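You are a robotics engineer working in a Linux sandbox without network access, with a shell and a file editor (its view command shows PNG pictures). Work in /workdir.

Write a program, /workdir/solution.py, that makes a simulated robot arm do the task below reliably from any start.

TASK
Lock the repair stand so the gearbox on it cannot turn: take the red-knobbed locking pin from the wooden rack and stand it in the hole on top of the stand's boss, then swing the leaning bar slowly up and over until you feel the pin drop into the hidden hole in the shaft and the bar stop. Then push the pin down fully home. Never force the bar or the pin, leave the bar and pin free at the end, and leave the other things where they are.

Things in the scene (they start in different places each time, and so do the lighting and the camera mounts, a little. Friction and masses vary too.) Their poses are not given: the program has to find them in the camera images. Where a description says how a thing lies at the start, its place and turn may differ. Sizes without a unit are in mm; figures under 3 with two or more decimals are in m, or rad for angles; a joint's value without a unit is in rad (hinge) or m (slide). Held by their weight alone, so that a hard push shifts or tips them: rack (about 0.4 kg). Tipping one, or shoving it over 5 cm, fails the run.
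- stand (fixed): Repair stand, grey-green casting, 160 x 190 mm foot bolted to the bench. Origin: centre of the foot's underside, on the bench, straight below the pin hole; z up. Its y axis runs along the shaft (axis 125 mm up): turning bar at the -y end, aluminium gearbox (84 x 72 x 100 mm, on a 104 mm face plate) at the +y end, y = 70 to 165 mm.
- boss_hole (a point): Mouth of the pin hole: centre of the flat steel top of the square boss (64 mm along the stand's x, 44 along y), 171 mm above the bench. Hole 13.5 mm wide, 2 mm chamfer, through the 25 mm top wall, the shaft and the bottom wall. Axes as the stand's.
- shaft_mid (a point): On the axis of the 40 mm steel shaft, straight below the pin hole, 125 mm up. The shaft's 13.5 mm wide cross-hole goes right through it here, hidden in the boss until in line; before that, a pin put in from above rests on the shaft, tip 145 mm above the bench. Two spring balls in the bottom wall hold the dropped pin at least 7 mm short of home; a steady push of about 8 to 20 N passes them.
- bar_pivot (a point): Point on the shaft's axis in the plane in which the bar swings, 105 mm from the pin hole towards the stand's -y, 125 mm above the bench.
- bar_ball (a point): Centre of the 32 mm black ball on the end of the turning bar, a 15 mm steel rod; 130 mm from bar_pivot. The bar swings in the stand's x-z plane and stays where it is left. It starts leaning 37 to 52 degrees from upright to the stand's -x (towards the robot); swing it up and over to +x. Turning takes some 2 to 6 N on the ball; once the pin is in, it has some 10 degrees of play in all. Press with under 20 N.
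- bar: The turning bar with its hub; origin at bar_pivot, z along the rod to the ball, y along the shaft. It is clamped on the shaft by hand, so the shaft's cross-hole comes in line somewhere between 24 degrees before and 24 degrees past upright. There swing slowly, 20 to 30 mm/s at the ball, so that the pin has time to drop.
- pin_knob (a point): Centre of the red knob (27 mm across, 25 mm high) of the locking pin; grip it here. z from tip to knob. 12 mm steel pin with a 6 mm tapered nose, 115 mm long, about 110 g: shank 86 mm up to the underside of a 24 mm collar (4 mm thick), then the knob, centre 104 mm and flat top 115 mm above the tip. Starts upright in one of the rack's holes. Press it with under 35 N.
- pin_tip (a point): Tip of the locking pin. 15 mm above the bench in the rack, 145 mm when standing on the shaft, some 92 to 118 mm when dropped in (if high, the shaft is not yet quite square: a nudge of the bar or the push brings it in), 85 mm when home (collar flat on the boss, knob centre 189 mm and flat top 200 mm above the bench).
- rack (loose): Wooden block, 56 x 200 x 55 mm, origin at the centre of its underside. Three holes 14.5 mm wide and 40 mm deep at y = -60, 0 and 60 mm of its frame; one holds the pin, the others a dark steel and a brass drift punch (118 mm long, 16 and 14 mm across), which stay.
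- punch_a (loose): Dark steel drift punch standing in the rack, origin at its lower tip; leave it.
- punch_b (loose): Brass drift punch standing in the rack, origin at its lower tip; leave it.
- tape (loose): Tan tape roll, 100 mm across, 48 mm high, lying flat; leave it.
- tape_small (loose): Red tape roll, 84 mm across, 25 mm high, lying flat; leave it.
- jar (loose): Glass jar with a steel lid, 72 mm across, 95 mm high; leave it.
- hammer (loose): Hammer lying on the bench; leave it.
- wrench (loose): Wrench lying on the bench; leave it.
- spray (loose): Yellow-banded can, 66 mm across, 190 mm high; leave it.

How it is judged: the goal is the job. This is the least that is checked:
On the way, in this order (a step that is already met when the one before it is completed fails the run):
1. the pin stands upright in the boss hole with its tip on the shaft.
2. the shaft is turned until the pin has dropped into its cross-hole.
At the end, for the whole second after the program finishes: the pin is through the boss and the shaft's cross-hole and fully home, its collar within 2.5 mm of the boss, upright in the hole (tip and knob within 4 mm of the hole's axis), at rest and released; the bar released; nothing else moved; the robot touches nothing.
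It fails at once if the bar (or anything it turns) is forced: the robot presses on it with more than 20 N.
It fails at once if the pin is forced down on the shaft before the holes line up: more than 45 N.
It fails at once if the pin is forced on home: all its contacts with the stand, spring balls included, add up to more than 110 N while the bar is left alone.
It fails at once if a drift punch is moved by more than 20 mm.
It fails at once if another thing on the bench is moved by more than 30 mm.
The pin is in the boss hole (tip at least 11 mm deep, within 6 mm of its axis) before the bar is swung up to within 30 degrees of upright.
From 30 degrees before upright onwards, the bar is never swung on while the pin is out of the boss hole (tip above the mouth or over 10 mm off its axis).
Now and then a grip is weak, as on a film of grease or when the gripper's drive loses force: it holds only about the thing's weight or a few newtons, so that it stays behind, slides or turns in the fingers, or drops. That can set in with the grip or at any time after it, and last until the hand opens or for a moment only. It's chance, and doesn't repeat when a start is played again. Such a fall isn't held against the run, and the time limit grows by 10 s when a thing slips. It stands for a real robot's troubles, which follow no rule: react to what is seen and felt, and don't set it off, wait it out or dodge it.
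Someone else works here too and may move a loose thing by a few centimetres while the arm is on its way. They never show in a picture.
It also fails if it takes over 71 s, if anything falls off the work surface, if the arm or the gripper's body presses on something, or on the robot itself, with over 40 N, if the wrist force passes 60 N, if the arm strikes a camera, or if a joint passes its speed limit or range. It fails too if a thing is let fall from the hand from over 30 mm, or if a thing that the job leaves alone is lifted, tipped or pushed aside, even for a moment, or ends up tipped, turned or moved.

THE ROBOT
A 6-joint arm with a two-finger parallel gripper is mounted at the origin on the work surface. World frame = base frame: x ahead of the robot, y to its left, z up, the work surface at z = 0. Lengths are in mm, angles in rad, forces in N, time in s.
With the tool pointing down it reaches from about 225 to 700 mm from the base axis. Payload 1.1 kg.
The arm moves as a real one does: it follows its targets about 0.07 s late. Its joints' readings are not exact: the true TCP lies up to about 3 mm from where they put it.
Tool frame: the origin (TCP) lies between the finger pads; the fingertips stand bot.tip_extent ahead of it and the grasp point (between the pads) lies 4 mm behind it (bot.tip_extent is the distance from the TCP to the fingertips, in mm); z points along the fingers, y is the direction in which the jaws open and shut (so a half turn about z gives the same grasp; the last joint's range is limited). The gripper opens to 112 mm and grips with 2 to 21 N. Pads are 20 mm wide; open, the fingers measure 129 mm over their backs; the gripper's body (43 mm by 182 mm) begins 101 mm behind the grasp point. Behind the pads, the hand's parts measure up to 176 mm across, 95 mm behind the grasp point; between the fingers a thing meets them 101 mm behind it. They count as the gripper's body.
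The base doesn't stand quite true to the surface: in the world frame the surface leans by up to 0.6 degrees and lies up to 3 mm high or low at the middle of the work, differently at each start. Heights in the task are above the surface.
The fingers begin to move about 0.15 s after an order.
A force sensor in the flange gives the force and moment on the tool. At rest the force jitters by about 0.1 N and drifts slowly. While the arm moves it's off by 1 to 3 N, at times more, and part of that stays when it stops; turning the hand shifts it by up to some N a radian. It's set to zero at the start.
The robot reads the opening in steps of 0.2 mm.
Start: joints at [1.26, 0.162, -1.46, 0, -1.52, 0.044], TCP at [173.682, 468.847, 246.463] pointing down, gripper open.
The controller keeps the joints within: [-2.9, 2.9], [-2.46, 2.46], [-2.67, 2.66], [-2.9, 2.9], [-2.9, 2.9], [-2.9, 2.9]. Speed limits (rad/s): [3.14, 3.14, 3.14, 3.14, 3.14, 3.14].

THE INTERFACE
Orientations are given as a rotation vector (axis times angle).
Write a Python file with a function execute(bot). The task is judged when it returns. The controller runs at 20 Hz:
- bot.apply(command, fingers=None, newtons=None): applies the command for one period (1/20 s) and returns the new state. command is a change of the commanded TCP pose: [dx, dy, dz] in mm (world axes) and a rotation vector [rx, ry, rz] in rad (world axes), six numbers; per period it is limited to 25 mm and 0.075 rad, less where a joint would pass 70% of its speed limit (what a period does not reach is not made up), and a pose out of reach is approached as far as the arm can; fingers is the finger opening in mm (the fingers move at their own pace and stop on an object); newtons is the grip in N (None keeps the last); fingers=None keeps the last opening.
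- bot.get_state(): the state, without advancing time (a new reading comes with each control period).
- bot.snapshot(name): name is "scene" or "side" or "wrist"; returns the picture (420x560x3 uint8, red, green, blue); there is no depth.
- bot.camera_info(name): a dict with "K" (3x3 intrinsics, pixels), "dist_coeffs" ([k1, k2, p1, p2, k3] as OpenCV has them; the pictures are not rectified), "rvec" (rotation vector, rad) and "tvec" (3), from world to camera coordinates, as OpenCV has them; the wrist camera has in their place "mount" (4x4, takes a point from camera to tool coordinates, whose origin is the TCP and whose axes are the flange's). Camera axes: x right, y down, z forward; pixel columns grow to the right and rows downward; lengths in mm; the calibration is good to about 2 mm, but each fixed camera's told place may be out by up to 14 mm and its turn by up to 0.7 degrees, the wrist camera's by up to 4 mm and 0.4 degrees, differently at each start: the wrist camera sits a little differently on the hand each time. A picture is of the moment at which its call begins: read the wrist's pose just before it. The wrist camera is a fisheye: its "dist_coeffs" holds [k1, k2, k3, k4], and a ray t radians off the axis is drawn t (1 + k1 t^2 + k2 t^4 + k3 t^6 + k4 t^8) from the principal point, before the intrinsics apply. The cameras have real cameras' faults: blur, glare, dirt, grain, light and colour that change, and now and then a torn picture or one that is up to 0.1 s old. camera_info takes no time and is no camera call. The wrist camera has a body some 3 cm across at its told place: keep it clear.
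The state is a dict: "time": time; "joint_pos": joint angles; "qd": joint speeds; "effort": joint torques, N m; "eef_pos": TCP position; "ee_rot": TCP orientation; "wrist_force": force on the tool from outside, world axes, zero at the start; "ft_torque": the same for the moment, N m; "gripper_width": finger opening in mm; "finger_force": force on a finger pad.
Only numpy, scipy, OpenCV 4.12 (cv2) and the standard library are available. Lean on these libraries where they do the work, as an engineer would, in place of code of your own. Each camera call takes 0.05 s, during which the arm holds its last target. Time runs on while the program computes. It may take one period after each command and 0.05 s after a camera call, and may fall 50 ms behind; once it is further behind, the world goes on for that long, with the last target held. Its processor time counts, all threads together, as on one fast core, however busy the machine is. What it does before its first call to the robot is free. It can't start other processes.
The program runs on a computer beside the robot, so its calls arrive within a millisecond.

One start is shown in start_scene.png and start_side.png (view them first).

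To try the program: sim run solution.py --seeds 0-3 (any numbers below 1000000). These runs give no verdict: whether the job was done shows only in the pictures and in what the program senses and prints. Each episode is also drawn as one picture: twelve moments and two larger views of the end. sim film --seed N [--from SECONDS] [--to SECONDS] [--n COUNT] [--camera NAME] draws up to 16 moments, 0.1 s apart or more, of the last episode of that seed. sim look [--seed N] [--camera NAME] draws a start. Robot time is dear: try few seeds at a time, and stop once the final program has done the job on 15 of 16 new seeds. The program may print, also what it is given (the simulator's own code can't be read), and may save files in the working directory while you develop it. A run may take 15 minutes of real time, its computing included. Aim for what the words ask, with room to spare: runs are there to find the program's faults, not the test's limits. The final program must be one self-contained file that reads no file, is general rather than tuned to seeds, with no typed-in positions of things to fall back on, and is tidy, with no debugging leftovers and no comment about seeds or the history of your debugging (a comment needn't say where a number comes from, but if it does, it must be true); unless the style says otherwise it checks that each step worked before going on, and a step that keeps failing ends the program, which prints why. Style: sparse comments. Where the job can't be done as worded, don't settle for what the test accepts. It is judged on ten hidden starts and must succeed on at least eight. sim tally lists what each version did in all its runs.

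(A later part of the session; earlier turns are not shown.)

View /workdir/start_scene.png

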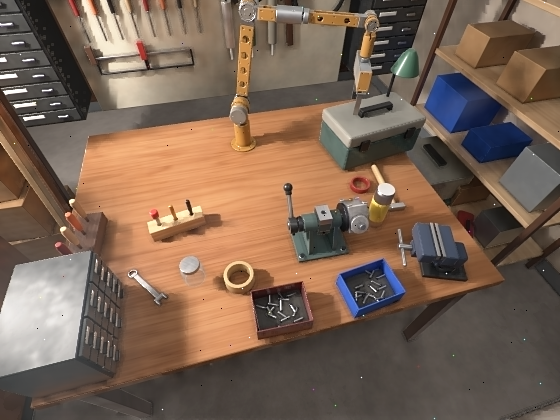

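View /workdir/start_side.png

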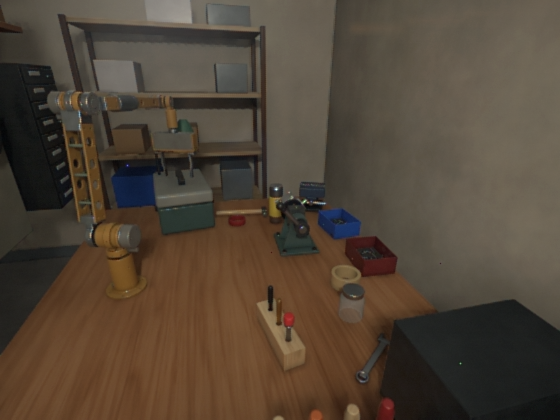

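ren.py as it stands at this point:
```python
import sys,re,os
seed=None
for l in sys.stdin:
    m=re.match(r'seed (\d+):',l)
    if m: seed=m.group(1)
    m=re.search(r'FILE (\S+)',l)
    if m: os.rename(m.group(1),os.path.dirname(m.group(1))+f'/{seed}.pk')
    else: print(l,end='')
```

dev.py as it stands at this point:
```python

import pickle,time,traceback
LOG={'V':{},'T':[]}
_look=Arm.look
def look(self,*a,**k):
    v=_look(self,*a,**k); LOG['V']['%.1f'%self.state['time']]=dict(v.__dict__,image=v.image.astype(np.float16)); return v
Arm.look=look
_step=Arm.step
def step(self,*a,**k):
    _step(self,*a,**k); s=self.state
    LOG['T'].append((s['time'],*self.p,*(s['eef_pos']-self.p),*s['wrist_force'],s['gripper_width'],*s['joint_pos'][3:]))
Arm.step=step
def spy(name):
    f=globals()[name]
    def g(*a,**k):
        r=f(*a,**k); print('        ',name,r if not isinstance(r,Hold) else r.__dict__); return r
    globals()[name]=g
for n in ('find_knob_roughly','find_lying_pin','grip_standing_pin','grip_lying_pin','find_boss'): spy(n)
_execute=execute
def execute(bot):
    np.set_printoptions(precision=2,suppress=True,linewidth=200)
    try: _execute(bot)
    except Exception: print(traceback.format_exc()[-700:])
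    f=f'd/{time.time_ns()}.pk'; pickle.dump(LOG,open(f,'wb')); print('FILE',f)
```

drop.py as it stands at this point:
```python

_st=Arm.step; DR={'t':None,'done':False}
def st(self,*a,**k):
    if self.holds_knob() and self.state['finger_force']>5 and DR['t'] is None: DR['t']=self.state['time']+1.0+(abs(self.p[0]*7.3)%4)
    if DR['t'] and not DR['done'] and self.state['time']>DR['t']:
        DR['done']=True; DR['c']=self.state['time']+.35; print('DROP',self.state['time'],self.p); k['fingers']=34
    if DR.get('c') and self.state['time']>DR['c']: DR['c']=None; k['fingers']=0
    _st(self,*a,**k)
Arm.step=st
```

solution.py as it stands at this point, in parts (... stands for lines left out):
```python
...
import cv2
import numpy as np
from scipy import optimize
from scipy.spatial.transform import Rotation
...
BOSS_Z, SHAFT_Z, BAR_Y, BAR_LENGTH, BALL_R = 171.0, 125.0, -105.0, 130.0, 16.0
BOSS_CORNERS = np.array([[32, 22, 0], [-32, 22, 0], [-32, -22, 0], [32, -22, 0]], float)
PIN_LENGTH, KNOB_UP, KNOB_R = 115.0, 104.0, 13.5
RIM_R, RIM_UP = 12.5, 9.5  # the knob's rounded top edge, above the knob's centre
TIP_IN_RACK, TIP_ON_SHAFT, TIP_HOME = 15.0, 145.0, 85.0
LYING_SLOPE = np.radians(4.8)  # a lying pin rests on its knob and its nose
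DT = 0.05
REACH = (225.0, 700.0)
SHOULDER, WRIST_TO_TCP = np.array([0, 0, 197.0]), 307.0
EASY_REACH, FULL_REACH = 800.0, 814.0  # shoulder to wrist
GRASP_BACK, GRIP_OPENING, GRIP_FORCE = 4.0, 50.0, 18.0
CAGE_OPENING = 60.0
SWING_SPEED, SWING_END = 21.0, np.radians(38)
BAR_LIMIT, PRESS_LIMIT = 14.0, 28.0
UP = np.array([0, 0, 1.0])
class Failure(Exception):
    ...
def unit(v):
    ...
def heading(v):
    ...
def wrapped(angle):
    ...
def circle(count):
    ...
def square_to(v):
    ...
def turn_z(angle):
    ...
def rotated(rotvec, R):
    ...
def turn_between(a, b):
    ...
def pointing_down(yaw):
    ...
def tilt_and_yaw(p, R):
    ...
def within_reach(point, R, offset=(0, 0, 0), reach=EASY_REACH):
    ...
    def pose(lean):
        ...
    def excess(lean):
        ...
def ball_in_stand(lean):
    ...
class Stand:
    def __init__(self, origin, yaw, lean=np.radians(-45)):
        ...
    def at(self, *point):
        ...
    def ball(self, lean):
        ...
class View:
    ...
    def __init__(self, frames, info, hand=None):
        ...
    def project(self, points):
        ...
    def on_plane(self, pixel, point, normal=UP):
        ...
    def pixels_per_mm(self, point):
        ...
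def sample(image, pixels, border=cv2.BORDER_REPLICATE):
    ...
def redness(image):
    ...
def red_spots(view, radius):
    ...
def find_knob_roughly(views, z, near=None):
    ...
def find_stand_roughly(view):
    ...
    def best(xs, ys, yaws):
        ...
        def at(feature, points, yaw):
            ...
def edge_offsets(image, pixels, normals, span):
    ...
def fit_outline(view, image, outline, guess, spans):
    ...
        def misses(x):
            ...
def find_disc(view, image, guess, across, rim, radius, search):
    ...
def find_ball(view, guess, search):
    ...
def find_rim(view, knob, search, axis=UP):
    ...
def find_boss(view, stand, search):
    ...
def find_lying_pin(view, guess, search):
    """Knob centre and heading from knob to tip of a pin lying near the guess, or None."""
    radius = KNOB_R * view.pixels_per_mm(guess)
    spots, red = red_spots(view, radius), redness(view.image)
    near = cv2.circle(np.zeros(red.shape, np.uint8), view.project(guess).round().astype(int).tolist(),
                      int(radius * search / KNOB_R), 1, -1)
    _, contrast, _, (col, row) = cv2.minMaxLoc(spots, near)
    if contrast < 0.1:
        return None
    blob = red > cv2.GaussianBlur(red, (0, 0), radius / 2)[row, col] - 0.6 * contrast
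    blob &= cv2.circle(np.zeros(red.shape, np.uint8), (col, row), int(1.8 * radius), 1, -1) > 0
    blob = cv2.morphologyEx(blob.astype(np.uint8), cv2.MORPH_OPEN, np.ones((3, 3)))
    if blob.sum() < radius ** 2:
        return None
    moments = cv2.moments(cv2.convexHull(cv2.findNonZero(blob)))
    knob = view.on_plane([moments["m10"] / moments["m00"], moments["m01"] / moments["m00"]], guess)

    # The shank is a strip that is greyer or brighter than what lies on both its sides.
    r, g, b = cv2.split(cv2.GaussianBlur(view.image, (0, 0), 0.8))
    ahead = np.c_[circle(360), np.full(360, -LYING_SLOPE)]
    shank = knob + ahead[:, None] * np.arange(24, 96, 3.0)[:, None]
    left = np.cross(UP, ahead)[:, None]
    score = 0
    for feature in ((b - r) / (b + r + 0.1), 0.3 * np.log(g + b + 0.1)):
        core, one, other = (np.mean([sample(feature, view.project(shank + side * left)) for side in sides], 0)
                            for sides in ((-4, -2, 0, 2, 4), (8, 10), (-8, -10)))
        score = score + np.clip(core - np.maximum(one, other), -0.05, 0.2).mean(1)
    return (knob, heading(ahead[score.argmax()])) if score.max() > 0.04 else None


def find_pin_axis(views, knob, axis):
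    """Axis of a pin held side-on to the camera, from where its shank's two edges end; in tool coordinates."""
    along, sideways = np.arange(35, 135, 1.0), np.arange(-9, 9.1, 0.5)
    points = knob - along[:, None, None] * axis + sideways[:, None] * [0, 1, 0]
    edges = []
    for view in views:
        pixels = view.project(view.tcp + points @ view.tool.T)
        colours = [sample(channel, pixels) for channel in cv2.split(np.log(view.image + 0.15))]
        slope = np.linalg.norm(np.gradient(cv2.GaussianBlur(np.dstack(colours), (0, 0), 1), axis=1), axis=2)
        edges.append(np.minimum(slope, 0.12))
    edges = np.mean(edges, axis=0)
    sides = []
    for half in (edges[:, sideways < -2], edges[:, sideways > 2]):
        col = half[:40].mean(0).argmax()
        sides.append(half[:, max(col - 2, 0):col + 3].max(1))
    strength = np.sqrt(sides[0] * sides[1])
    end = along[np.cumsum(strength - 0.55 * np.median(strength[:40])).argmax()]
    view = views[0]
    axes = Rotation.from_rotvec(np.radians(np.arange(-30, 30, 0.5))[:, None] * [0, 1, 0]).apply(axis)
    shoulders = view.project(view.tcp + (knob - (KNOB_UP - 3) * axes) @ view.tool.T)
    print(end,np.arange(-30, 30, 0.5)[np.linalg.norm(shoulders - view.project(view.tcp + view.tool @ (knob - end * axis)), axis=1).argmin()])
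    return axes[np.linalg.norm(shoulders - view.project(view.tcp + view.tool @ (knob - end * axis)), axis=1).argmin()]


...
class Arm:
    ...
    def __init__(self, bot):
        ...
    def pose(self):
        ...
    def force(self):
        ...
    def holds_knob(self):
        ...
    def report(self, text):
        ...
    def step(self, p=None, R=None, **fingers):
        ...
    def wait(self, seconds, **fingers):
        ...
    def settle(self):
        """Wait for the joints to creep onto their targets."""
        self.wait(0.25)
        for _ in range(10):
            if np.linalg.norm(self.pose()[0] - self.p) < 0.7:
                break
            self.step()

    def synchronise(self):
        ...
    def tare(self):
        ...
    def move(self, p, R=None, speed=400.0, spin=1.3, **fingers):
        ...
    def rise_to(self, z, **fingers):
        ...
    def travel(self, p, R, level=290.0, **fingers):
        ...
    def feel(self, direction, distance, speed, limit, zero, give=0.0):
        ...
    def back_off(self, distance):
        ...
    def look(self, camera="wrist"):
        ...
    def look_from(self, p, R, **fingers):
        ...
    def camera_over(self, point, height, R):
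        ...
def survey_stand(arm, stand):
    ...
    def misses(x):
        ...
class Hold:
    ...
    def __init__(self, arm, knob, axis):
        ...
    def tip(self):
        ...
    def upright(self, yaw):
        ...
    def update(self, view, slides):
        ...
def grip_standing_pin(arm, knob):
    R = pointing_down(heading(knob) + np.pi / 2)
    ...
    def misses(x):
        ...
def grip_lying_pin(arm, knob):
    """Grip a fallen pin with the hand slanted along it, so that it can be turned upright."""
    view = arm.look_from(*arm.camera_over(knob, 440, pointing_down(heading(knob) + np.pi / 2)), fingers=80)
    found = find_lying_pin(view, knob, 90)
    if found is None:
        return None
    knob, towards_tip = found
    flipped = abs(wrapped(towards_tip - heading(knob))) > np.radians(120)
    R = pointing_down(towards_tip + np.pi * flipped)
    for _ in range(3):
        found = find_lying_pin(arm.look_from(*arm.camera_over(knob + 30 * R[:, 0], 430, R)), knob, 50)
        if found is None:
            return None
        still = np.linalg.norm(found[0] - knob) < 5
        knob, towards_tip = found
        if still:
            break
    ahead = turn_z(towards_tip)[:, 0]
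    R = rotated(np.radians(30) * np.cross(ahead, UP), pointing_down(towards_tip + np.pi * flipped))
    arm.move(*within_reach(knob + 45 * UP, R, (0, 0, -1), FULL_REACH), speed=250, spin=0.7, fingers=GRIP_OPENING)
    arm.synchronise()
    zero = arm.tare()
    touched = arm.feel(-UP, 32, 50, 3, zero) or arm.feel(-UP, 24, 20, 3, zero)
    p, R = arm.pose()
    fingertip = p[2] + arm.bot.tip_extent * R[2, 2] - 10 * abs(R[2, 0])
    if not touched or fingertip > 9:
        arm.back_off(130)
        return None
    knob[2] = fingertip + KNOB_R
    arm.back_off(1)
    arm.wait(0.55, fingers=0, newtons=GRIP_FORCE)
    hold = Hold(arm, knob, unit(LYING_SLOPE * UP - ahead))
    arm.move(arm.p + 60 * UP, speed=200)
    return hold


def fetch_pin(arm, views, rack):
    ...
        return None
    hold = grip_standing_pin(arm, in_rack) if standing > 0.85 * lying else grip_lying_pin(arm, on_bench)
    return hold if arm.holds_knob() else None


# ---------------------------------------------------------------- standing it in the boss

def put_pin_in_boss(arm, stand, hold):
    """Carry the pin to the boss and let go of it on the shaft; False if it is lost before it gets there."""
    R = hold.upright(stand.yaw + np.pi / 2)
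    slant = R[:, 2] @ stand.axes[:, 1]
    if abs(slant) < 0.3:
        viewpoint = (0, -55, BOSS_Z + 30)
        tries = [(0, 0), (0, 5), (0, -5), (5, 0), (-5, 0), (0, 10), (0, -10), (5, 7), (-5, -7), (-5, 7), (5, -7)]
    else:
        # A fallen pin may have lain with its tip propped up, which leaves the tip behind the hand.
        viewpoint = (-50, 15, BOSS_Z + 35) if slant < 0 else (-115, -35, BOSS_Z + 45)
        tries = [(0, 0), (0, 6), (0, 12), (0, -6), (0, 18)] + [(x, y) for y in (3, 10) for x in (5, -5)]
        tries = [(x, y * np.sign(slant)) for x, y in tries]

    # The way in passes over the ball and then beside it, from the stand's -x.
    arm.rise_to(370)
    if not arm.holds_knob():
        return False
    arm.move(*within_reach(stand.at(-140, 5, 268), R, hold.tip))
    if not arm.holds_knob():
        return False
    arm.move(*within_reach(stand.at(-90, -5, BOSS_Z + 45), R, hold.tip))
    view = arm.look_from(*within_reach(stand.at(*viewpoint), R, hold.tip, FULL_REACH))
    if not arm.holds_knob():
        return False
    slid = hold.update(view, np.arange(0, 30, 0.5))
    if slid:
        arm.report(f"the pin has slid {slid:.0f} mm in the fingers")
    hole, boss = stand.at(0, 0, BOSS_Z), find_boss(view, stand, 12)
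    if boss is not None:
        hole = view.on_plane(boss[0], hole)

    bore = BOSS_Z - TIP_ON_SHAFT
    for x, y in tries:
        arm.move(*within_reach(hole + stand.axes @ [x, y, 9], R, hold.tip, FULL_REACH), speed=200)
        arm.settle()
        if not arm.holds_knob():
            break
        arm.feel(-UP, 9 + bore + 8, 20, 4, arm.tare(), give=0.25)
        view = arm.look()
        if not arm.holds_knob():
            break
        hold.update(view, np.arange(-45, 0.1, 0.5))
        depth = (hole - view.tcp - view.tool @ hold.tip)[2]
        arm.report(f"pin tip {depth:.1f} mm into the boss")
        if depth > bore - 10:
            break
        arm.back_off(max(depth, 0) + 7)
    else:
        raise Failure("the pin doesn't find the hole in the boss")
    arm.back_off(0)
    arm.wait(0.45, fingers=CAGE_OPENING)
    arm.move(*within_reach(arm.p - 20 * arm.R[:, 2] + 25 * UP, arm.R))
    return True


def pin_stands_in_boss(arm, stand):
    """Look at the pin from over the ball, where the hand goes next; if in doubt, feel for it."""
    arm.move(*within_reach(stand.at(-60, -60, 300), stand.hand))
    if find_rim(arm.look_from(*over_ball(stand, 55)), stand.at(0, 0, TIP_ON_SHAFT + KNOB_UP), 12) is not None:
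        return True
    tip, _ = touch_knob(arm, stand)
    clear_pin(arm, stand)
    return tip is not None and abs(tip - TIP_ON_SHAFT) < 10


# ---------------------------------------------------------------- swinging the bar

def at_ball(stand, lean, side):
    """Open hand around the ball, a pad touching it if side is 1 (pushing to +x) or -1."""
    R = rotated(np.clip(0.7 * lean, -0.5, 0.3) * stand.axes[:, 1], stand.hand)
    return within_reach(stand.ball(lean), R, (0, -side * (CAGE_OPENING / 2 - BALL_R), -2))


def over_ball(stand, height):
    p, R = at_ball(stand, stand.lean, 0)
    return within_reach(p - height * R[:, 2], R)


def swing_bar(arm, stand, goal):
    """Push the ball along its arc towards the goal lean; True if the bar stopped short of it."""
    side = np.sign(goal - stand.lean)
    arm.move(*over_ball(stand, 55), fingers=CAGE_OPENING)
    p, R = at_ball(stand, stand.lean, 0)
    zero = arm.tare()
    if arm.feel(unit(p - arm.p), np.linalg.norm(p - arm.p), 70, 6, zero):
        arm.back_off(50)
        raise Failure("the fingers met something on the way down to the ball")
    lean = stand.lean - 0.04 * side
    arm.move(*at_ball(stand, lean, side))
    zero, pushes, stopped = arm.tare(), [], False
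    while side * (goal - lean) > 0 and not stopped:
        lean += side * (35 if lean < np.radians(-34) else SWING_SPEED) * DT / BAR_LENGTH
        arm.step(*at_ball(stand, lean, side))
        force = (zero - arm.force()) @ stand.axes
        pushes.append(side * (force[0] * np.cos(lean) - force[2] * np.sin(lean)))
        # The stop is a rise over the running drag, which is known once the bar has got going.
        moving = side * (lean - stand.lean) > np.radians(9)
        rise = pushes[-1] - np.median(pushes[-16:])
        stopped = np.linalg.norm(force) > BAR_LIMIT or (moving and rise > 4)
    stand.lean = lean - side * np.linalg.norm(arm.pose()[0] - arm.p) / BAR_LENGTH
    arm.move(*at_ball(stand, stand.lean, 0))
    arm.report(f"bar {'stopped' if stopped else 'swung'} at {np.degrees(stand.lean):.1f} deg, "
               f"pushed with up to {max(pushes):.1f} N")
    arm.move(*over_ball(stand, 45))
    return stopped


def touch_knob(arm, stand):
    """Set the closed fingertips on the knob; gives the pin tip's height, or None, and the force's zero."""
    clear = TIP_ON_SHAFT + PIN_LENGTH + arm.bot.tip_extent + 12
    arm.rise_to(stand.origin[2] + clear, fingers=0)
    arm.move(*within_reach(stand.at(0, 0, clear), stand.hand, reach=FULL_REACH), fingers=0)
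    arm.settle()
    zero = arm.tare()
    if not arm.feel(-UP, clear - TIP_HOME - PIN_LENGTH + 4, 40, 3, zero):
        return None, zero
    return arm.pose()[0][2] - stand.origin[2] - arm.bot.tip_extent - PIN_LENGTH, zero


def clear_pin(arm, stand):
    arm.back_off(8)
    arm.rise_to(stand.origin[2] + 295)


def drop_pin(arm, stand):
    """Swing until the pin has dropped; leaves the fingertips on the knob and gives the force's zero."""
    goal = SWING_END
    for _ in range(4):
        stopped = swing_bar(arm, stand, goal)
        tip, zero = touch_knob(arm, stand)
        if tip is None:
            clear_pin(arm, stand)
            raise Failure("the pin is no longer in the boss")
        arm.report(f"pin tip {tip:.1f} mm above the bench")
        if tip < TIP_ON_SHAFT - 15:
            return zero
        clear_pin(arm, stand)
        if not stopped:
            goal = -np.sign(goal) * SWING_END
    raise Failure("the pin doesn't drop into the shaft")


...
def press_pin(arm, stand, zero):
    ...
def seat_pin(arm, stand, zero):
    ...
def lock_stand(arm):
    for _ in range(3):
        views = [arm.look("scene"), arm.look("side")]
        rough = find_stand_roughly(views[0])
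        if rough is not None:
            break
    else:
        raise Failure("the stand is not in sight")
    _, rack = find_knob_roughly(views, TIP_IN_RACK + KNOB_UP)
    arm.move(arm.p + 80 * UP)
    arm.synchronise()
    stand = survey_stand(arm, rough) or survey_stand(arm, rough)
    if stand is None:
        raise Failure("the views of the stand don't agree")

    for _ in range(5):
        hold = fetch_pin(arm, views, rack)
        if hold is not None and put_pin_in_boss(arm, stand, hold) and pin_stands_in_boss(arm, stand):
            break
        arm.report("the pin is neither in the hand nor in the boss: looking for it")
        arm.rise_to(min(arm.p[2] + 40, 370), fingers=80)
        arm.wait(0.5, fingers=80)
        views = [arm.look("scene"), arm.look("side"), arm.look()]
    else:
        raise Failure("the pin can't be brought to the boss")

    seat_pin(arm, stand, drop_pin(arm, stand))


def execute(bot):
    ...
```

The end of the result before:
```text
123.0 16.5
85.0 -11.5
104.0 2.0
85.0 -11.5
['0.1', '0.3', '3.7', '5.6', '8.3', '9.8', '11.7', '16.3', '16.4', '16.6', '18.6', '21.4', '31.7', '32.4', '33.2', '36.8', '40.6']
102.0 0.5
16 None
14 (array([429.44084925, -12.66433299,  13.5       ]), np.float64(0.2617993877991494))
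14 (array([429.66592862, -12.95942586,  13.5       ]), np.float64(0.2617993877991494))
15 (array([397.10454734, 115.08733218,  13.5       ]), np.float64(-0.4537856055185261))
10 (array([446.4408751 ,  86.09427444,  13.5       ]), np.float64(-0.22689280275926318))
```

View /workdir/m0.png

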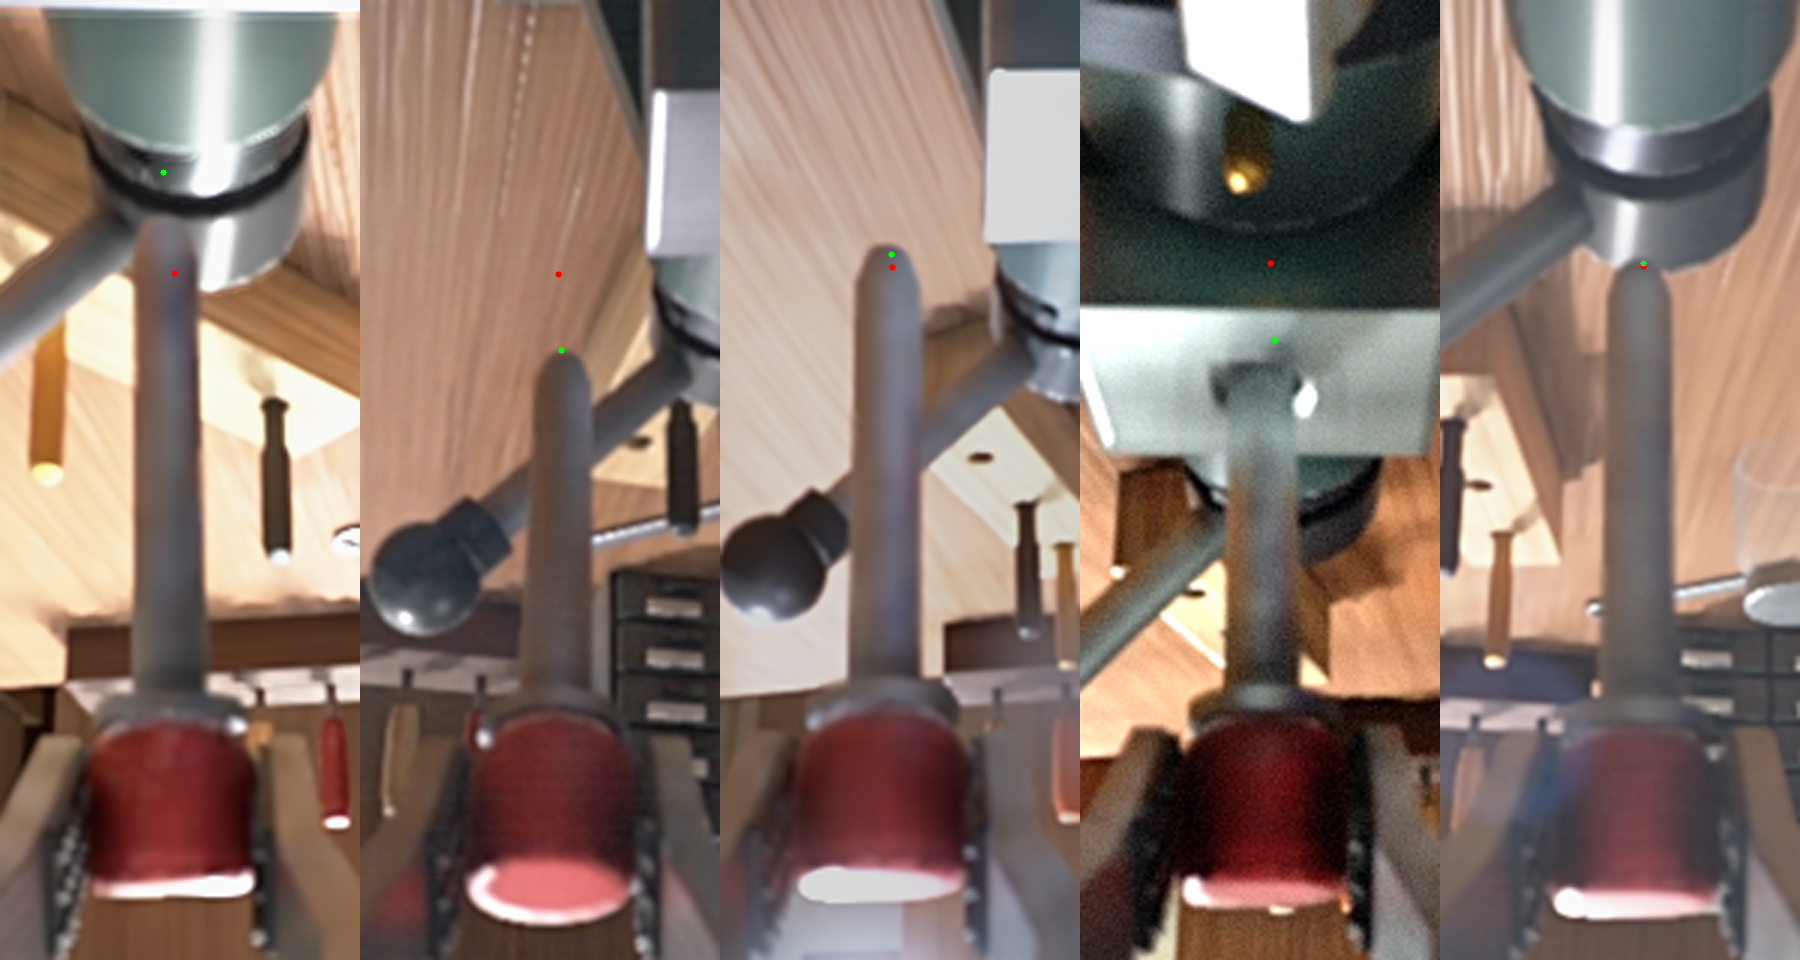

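```bash
cd /workdir; python3 - <<'E'
s=open('solution.py').read()
def rep(a,b):
    global s
    assert s.count(a)==1,(s.count(a),a)
    s=s.replace(a,b)
def between(a,b,new):
    global s
    i=s.index(a);j=s.index(b,i);s=s[:i]+new+s[j:]
rep("np.arange(24, 96, 3.0)","np.arange(20, 84, 2.0)")
rep("score.max() > 0.04","score.max() > 0.03")
between("def find_pin_axis","# ------",'''def find_held_shank(views, knob, axis):
    """Knob and axis, in tool coordinates, of a pin held side-on to the camera, from its shank's two edges."""
    along, sideways = np.arange(40, 135, 1.0), np.arange(-10, 10.1, 0.5)
    points = knob - along[:, None, None] * axis + sideways[:, None] * [0, 1, 0]
    edges = 0
    for view in views:
        pixels = view.project(view.tcp + points @ view.tool.T)
        colours = np.dstack([sample(channel, pixels) for channel in cv2.split(np.log(view.image + 0.15))])
        slope = np.linalg.norm(np.gradient(cv2.GaussianBlur(colours, (0, 0), 1), axis=1), axis=2)
        edges = edges + np.minimum(slope, 0.12)
    profile, width = edges[:40].mean(0), 24
    first = (profile[:-width] * profile[width:]).argmax()
    one, other = (edges[:, max(col - 2, 0):col + 3].max(1) for col in (first, first + width))
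    strength = np.sqrt(one * other)
    end = along[np.cumsum(strength - 0.55 * np.median(strength[:40])).argmax()]

    # The pin can only have turned about the jaws' axis.
    axes = Rotation.from_rotvec(np.radians(np.arange(-20, 20.1, 0.5))[:, None] * [0, 1, 0]).apply(axis)
    pixels = view.project(view.tcp + np.vstack([knob - end * axis, knob - (KNOB_UP - 2) * axes]) @ view.tool.T)
    best = np.linalg.norm(pixels[1:] - pixels[0], axis=1).argmin()
    return knob + [0, sideways[first + width // 2], 0], axes[best]


''')
rep("    arm.move(arm.p + 60 * UP, speed=200)\n","    arm.move(arm.p + 15 * UP - 100 * arm.R[:, 2], speed=200)\n")
rep("fingertip > 9","fingertip > 18")
between("def put_pin_in_boss","def pin_stands_in_boss",'''def carry_to_boss(arm, stand, hold):
    """Bring the pin in over the ball and then beside it; gives the hole's place, or None if the pin is lost."""
    def upright_at(*tip):
        return within_reach(stand.at(*tip), hold.upright(stand.yaw + np.pi / 2), hold.tip, FULL_REACH)

    arm.rise_to(370)
    for waypoint in ((-140, 5, 268), (-100, -5, BOSS_Z + 45)):
        if not arm.holds_knob():
            return None
        arm.move(*upright_at(*waypoint))
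    if hold.axis[0] < -0.3:  # slanted, with the camera under the hand
        arm.wait(0.2)
        views = [arm.look(), arm.look_from(*upright_at(-70, 15, BOSS_Z + 35))]
        hold.knob, hold.axis = find_held_shank(views, hold.knob, hold.axis)
        view = views[-1]
    else:
        viewpoint = (-115, -35, BOSS_Z + 45) if hold.axis[0] > 0.3 else (0, -55, BOSS_Z + 30)
        view = arm.look_from(*upright_at(*viewpoint))
        slid = hold.update(view, np.arange(0, 30, 0.5))
        if slid and arm.holds_knob():
            arm.report(f"the pin has slid {slid:.0f} mm in the fingers")
    if not arm.holds_knob():
        return None
    hole, boss = stand.at(0, 0, BOSS_Z), find_boss(view, stand, 12)
    return hole if boss is None else view.on_plane(boss[0], hole)


def put_pin_in_boss(arm, stand, hold, hole):
    """Feel the pin into the hole, down to the shaft, and let go of it."""
    R, bore = hold.upright(stand.yaw + np.pi / 2), BOSS_Z - TIP_ON_SHAFT

    def depth():
        p, tool = arm.pose()
        return (hole - p - tool @ hold.tip)[2]

    for x, y in ((0, 0), (0, 5), (0, -5), (5, 0), (-5, 0), (0, 10), (0, -10), (5, 7), (-5, -7), (-5, 7), (5, -7)):
        arm.move(*within_reach(hole + stand.axes @ [x, y, 9], R, hold.tip, FULL_REACH), speed=200)
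        arm.settle()
        if not arm.holds_knob():
            break
        zero = arm.tare()
        if arm.feel(-UP, 9 + bore + 9, 20, 4, zero, give=0.25) and 4 < depth() < bore - 5:
            arm.feel(-UP, bore + 9, 15, 10, zero, give=0.25)
        hold.update(arm.look(), np.arange(-45, 0.1, 0.5))
        if not arm.holds_knob():
            break
        arm.report(f"pin tip {depth():.1f} mm into the boss")
        if depth() > bore - 9:
            break
        arm.back_off(max(depth(), 0) + 7)
    else:
        raise Failure("the pin doesn't find the hole in the boss")
    arm.back_off(0)
    arm.wait(0.45, fingers=CAGE_OPENING)
    arm.move(*within_reach(arm.p - 20 * arm.R[:, 2] + 25 * UP, arm.R))


def touch_knob(arm, stand):
    """Set the closed fingertips on the knob; gives the pin tip's height, or None, and the force's zero."""
    clear = TIP_ON_SHAFT + PIN_LENGTH + arm.bot.tip_extent + 12
    arm.rise_to(stand.origin[2] + clear + 5)
    arm.move(*within_reach(stand.at(0, 0, clear), stand.hand, reach=FULL_REACH), fingers=0)
    arm.settle()
    while arm.state["gripper_width"] > 4 and arm.state["finger_force"] < 1:
        arm.step()
    zero = arm.tare()
    if not arm.feel(-UP, clear - TIP_HOME - PIN_LENGTH + 4, 40, 3, zero):
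        return None, zero
    return arm.pose()[0][2] - stand.origin[2] - arm.bot.tip_extent - PIN_LENGTH, zero


def clear_pin(arm, stand):
    arm.back_off(8)
    arm.rise_to(stand.origin[2] + 295)


''')
between("def pin_stands_in_boss","# ------",'''def pin_stands_in_boss(arm, stand):
    """Feel for the knob's top, which also gives the stand's height as the arm measures it."""
    tip, _ = touch_knob(arm, stand)
    clear_pin(arm, stand)
    if tip is None or tip > TIP_ON_SHAFT + 9:
        return False
    arm.report(f"pin standing, its tip {tip:.1f} mm above the bench")
    if tip > TIP_ON_SHAFT - 9:
        stand.origin[2] += tip - TIP_ON_SHAFT
    return tip > TIP_ON_SHAFT - 9


''')
i=s.index("def touch_knob",s.index("def swing_bar"));j=s.index("def drop_pin");s=s[:i]+s[j:]
rep('''    if tip is None or tip > TIP_ON_SHAFT + 9:
        return False
    arm.report(f"pin standing, its tip {tip:.1f} mm above the bench")
    if tip > TIP_ON_SHAFT - 9:
        stand.origin[2] += tip - TIP_ON_SHAFT
    return tip > TIP_ON_SHAFT - 9
''','''    if tip is None or abs(tip - TIP_ON_SHAFT) > 9:
        return False
    arm.report(f"pin standing, its tip {tip:.1f} mm above the bench")
    stand.origin[2] += tip - TIP_ON_SHAFT
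    return True
''')
rep('''    while arm.state["gripper_width"] > 4 and arm.state["finger_force"] < 1:
        arm.step()
''','''    for _ in range(10):
        if arm.state["gripper_width"] > 4:
            arm.step()
''')
rep('''        if hold is not None and put_pin_in_boss(arm, stand, hold) and pin_stands_in_boss(arm, stand):
            break
''','''        hole = None if hold is None else carry_to_boss(arm, stand, hold)
        if hole is not None:
            put_pin_in_boss(arm, stand, hold, hole)
            if pin_stands_in_boss(arm, stand):
                break
''')
rep('''    arm.move(*over_ball(stand, 55), fingers=CAGE_OPENING)
''','''    arm.move(*over_ball(stand, 55), fingers=CAGE_OPENING)
    arm.settle()
''')
open('solution.py','w').write(s)
E
sed -i "s/'find_boss')/'find_held_shank')/" dev.py
sed -i "s/if self.holds_knob() and self.state\['finger_force'\]>5 and DR\['t'\] is None/if self.holds_knob() and self.state['finger_force']>5 and DR['t'] is None/; s/if DR\['t'\] and not DR\['done'\] and/if DR['t'] and self.holds_knob() and not DR['done'] and/" drop.py
cat solution.py dev.py drop.py > p6.py; sim run p6.py --seeds 14,15,18,19,20,21 | python3 ren.py | grep -v find_knob_r
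```

```text
seed 14: ran (58.97 s, 0.17 s of it while the program computed)
  peaks (forces smoothed over 0.04 s; joint_speed as a share of its limit): {'wrist_N': 21.48, 'joint_speed': 0.47}
  printed:
      6.4 s  stand at [549.9  25.    0. ], turned 11.4 deg, bar at -44.8 deg
             grip_standing_pin {'knob': array([-1.08,  0.  , -4.16]), 'axis': array([ 0.,  0., -1.])}
    DROP 16.1167 [451.72   1.43 317.1 ]
     17.3 s  the pin is neither in the hand nor in the boss: looking for it
             find_lying_pin (array([399.31, -26.83,  13.5 ]), np.float64(0.3839724354387525))
             find_lying_pin (array([398.5 , -26.43,  13.5 ]), np.float64(0.3665191429188092))
             grip_lying_pin {'knob': array([-0.42,  0.  , -1.81]), 'axis': array([-0.82,  0.  , -0.57])}
             find_held_shank (array([-0.42, -0.5 , -1.81]), array([-0.9 ,  0.  , -0.44]))
     35.9 s  pin tip 25.8 mm into the boss
     40.1 s  pin standing, its tip 144.5 mm above the bench
     48.9 s  bar stopped at 9.0 deg, pushed with up to 7.0 N
     52.8 s  pin tip 94.9 mm above the bench
     57.7 s  collar -0.0 mm above the boss
     57.7 s  done: the stand is locked
seed 15: ran (59.15 s, 0.2 s of it while the program computed)
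  peaks (forces smoothed over 0.04 s; joint_speed as a share of its limit): {'wrist_N': 21.24, 'joint_speed': 0.5}
  printed:
      6.8 s  stand at [579.3  48.   -0.4], turned -16.8 deg, bar at -43.7 deg
             grip_standing_pin {'knob': array([ 0.24,  0.  , -5.14]), 'axis': array([-0.,  0., -1.])}
    DROP 16.95 [482.05  71.81 314.43]
     18.6 s  the pin is neither in the hand nor in the boss: looking for it
             find_lying_pin (array([351.16,  13.65,  13.5 ]), np.float64(0.9599310885968813))
             find_lying_pin (array([350.47,  13.7 ,  13.5 ]), np.float64(0.9599310885968813))
             grip_lying_pin {'knob': array([-0.82,  0.  , -1.83]), 'axis': array([-0.82,  0.  , -0.57])}
             find_held_shank (array([-0.82,  1.  , -1.83]), array([-0.86,  0.  , -0.51]))
     37.7 s  pin tip 28.6 mm into the boss
     42.1 s  pin standing, its tip 142.9 mm above the bench
     49.1 s  bar stopped at -10.2 deg, pushed with up to 7.2 N
     53.0 s  pin tip 95.7 mm above the bench
     57.9 s  collar -0.0 mm above the boss
     57.9 s  done: the stand is locked
seed 18: ran (71.01 s, 0.21 s of it while the program computed)
  peaks (forces smoothed over 0.04 s; joint_speed as a share of its limit): {'wrist_N': 10.08, 'joint_speed': 0.47}
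  printed:
      6.1 s  stand at [640.6 197.6   1.5], turned -15.3 deg, bar at -50.8 deg
             grip_standing_pin {'knob': array([-0.22,  0.  , -5.06]), 'axis': array([-0.,  0., -1.])}
    DROP 15.5083 [448.84 -90.45 369.55]
     16.7 s  the pin is neither in the hand nor in the boss: looking for it
             find_lying_pin (array([478.97, 157.19,  13.5 ]), np.float64(-1.64060949687467))
             find_lying_pin (array([478.85, 158.01,  13.5 ]), np.float64(-1.6580627893946132))
             grip_lying_pin {'knob': array([ 1.04,  0.  , -1.09]), 'axis': array([-0.82,  0.  , -0.57])}
             find_held_shank (array([ 1.04, -0.5 , -1.09]), array([-0.97,  0.  , -0.26]))
     39.2 s  pin tip 13.0 mm into the boss
     42.2 s  pin tip 12.3 mm into the boss
     45.2 s  pin tip 13.6 mm into the boss
     48.3 s  pin tip 11.8 mm into the boss
     51.5 s  pin tip 15.3 mm into the boss
     53.2 s  pin tip -2.9 mm into the boss
     56.6 s  pin tip 14.1 mm into the boss
     59.7 s  pin tip 11.3 mm into the boss
     63.0 s  pin tip 16.0 mm into the boss
     66.2 s  pin tip 14.5 mm into the boss
     69.3 s  pin tip 13.3 mm into the boss
     69.7 s  giving up: the pin doesn't find the hole in the boss
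seed 19: ran (72.16 s, 0.26 s of it while the program computed)
  peaks (forces smoothed over 0.04 s; joint_speed as a share of its limit): {'wrist_N': 10.19, 'joint_speed': 0.46}
  printed:
      5.8 s  stand at [673.1 176.2  -0.7], turned -15.8 deg, bar at -41.5 deg
             grip_standing_pin {'knob': array([ 0.29,  0.  , -4.9 ]), 'axis': array([-0.,  0., -1.])}
    DROP 17.8583 [604.49 171.81 309.13]
     18.8 s  the pin is neither in the hand nor in the boss: looking for it
             find_lying_pin (array([473.15, 166.89,  13.5 ]), np.float64(-0.22689280275926318))
             find_lying_pin (array([474.21, 166.14,  13.5 ]), np.float64(-0.22689280275926318))
             grip_lying_pin {'knob': array([-0.28,  0.  , -1.88]), 'axis': array([-0.82,  0.  , -0.57])}
             find_held_shank (array([-0.28,  0.  , -1.88]), array([-0.96,  0.  , -0.27]))
     38.1 s  pin tip 11.4 mm into the boss
     41.4 s  pin tip 11.1 mm into the boss
     44.8 s  pin tip 11.9 mm into the boss
     48.1 s  pin tip 11.3 mm into the boss
     51.5 s  pin tip 12.5 mm into the boss
     53.6 s  pin tip -4.0 mm into the boss
     56.9 s  pin tip 12.3 mm into the boss
     60.2 s  pin tip 10.9 mm into the boss
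     63.7 s  pin tip 13.1 mm into the boss
     67.0 s  pin tip 12.0 mm into the boss
     70.5 s  pin tip 11.9 mm into the boss
     70.9 s  giving up: the pin doesn't find the hole in the boss
seed 20: ran (70.19 s, 0.29 s of it while the program computed)
  peaks (forces smoothed over 0.04 s; joint_speed as a share of its limit): {'wrist_N': 5.8, 'joint_speed': 0.52}
  printed:
      7.2 s  stand at [657.   24.4  -0.1], turned 0.6 deg, bar at -43.3 deg
             grip_standing_pin {'knob': array([-0.07,  0.  , -5.06]), 'axis': array([-0.,  0., -1.])}
    DROP 17.1917 [574.73   9.83 312.25]
     18.6 s  the pin is neither in the hand nor in the boss: looking for it
             find_lying_pin (array([ 153.25, -135.47,   13.5 ]), np.float64(-0.31415926535897953))
             find_lying_pin (array([ 153.41, -135.21,   13.5 ]), np.float64(-0.31415926535897953))
             grip_lying_pin None
     31.0 s  the pin is neither in the hand nor in the boss: looking for it
             find_lying_pin (array([ 152.79, -135.45,   13.5 ]), np.float64(-0.2967059728390365))
             find_lying_pin (array([ 152.95, -135.31,   13.5 ]), np.float64(-0.2967059728390365))
             grip_lying_pin None
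     43.2 s  the pin is neither in the hand nor in the boss: looking for it
             find_lying_pin (array([ 152.84, -135.46,   13.5 ]), np.float64(-0.2967059728390365))
             find_lying_pin (array([ 153.16, -134.93,   13.5 ]), np.float64(-0.31415926535897953))
             grip_lying_pin None
     55.3 s  the pin is neither in the hand nor in the boss: looking for it
             find_lying_pin (array([ 152.98, -135.6 ,   13.5 ]), np.float64(-0.2967059728390365))
             find_lying_pin (array([ 153.08, -135.03,   13.5 ]), np.float64(-0.2967059728390365))
             grip_lying_pin None
     67.5 s  the pin is neither in the hand nor in the boss: looking for it
     68.9 s  giving up: the pin can't be brought to the boss
seed 21: ran (71.16 s, 0.21 s of it while the program computed)
  peaks (forces smoothed over 0.04 s; joint_speed as a share of its limit): {'wrist_N': 22.01, 'joint_speed': 0.52}
  printed:
      6.2 s  stand at [550.7 239.4   0.9], turned -14.6 deg, bar at -45.3 deg
             grip_standing_pin {'knob': array([-0.28,  0.  , -5.27]), 'axis': array([-0.,  0., -1.])}
    DROP 17.1583 [453.1  -50.91 368.7 ]
     18.5 s  the pin is neither in the hand nor in the boss: looking for it
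             find_lying_pin (array([403.04, 214.34,  13.5 ]), np.float64(-1.3439035240356338))
             find_lying_pin (array([402.6 , 215.53,  13.5 ]), np.float64(-1.3439035240356338))
             grip_lying_pin {'knob': array([-1.36,  0.  , -2.41]), 'axis': array([-0.82,  0.  , -0.57])}
             find_held_shank (array([-1.36, -1.5 , -2.41]), array([-0.82,  0.  , -0.57]))
     39.3 s  pin tip 4.5 mm into the boss
     41.2 s  pin tip 1.2 mm into the boss
     45.4 s  pin tip 27.9 mm into the boss
     49.4 s  pin standing, its tip 144.7 mm above the bench
     60.3 s  bar stopped at 29.9 deg, pushed with up to 7.7 N
     64.4 s  pin tip 95.2 mm above the bench
     69.9 s  collar -0.2 mm above the boss
     69.9 s  done: the stand is locked
seed 14 drawn, picture: /workdir/pics/film_51_14.png
seed 15 drawn, picture: /workdir/pics/film_51_15.png
seed 18 drawn, picture: /workdir/pics/film_51_18.png
seed 19 drawn, picture: /workdir/pics/film_51_19.png
seed 20 drawn, picture: /workdir/pics/film_51_20.png
seed 21 drawn, picture: /workdir/pics/film_51_21.png
6 run
```

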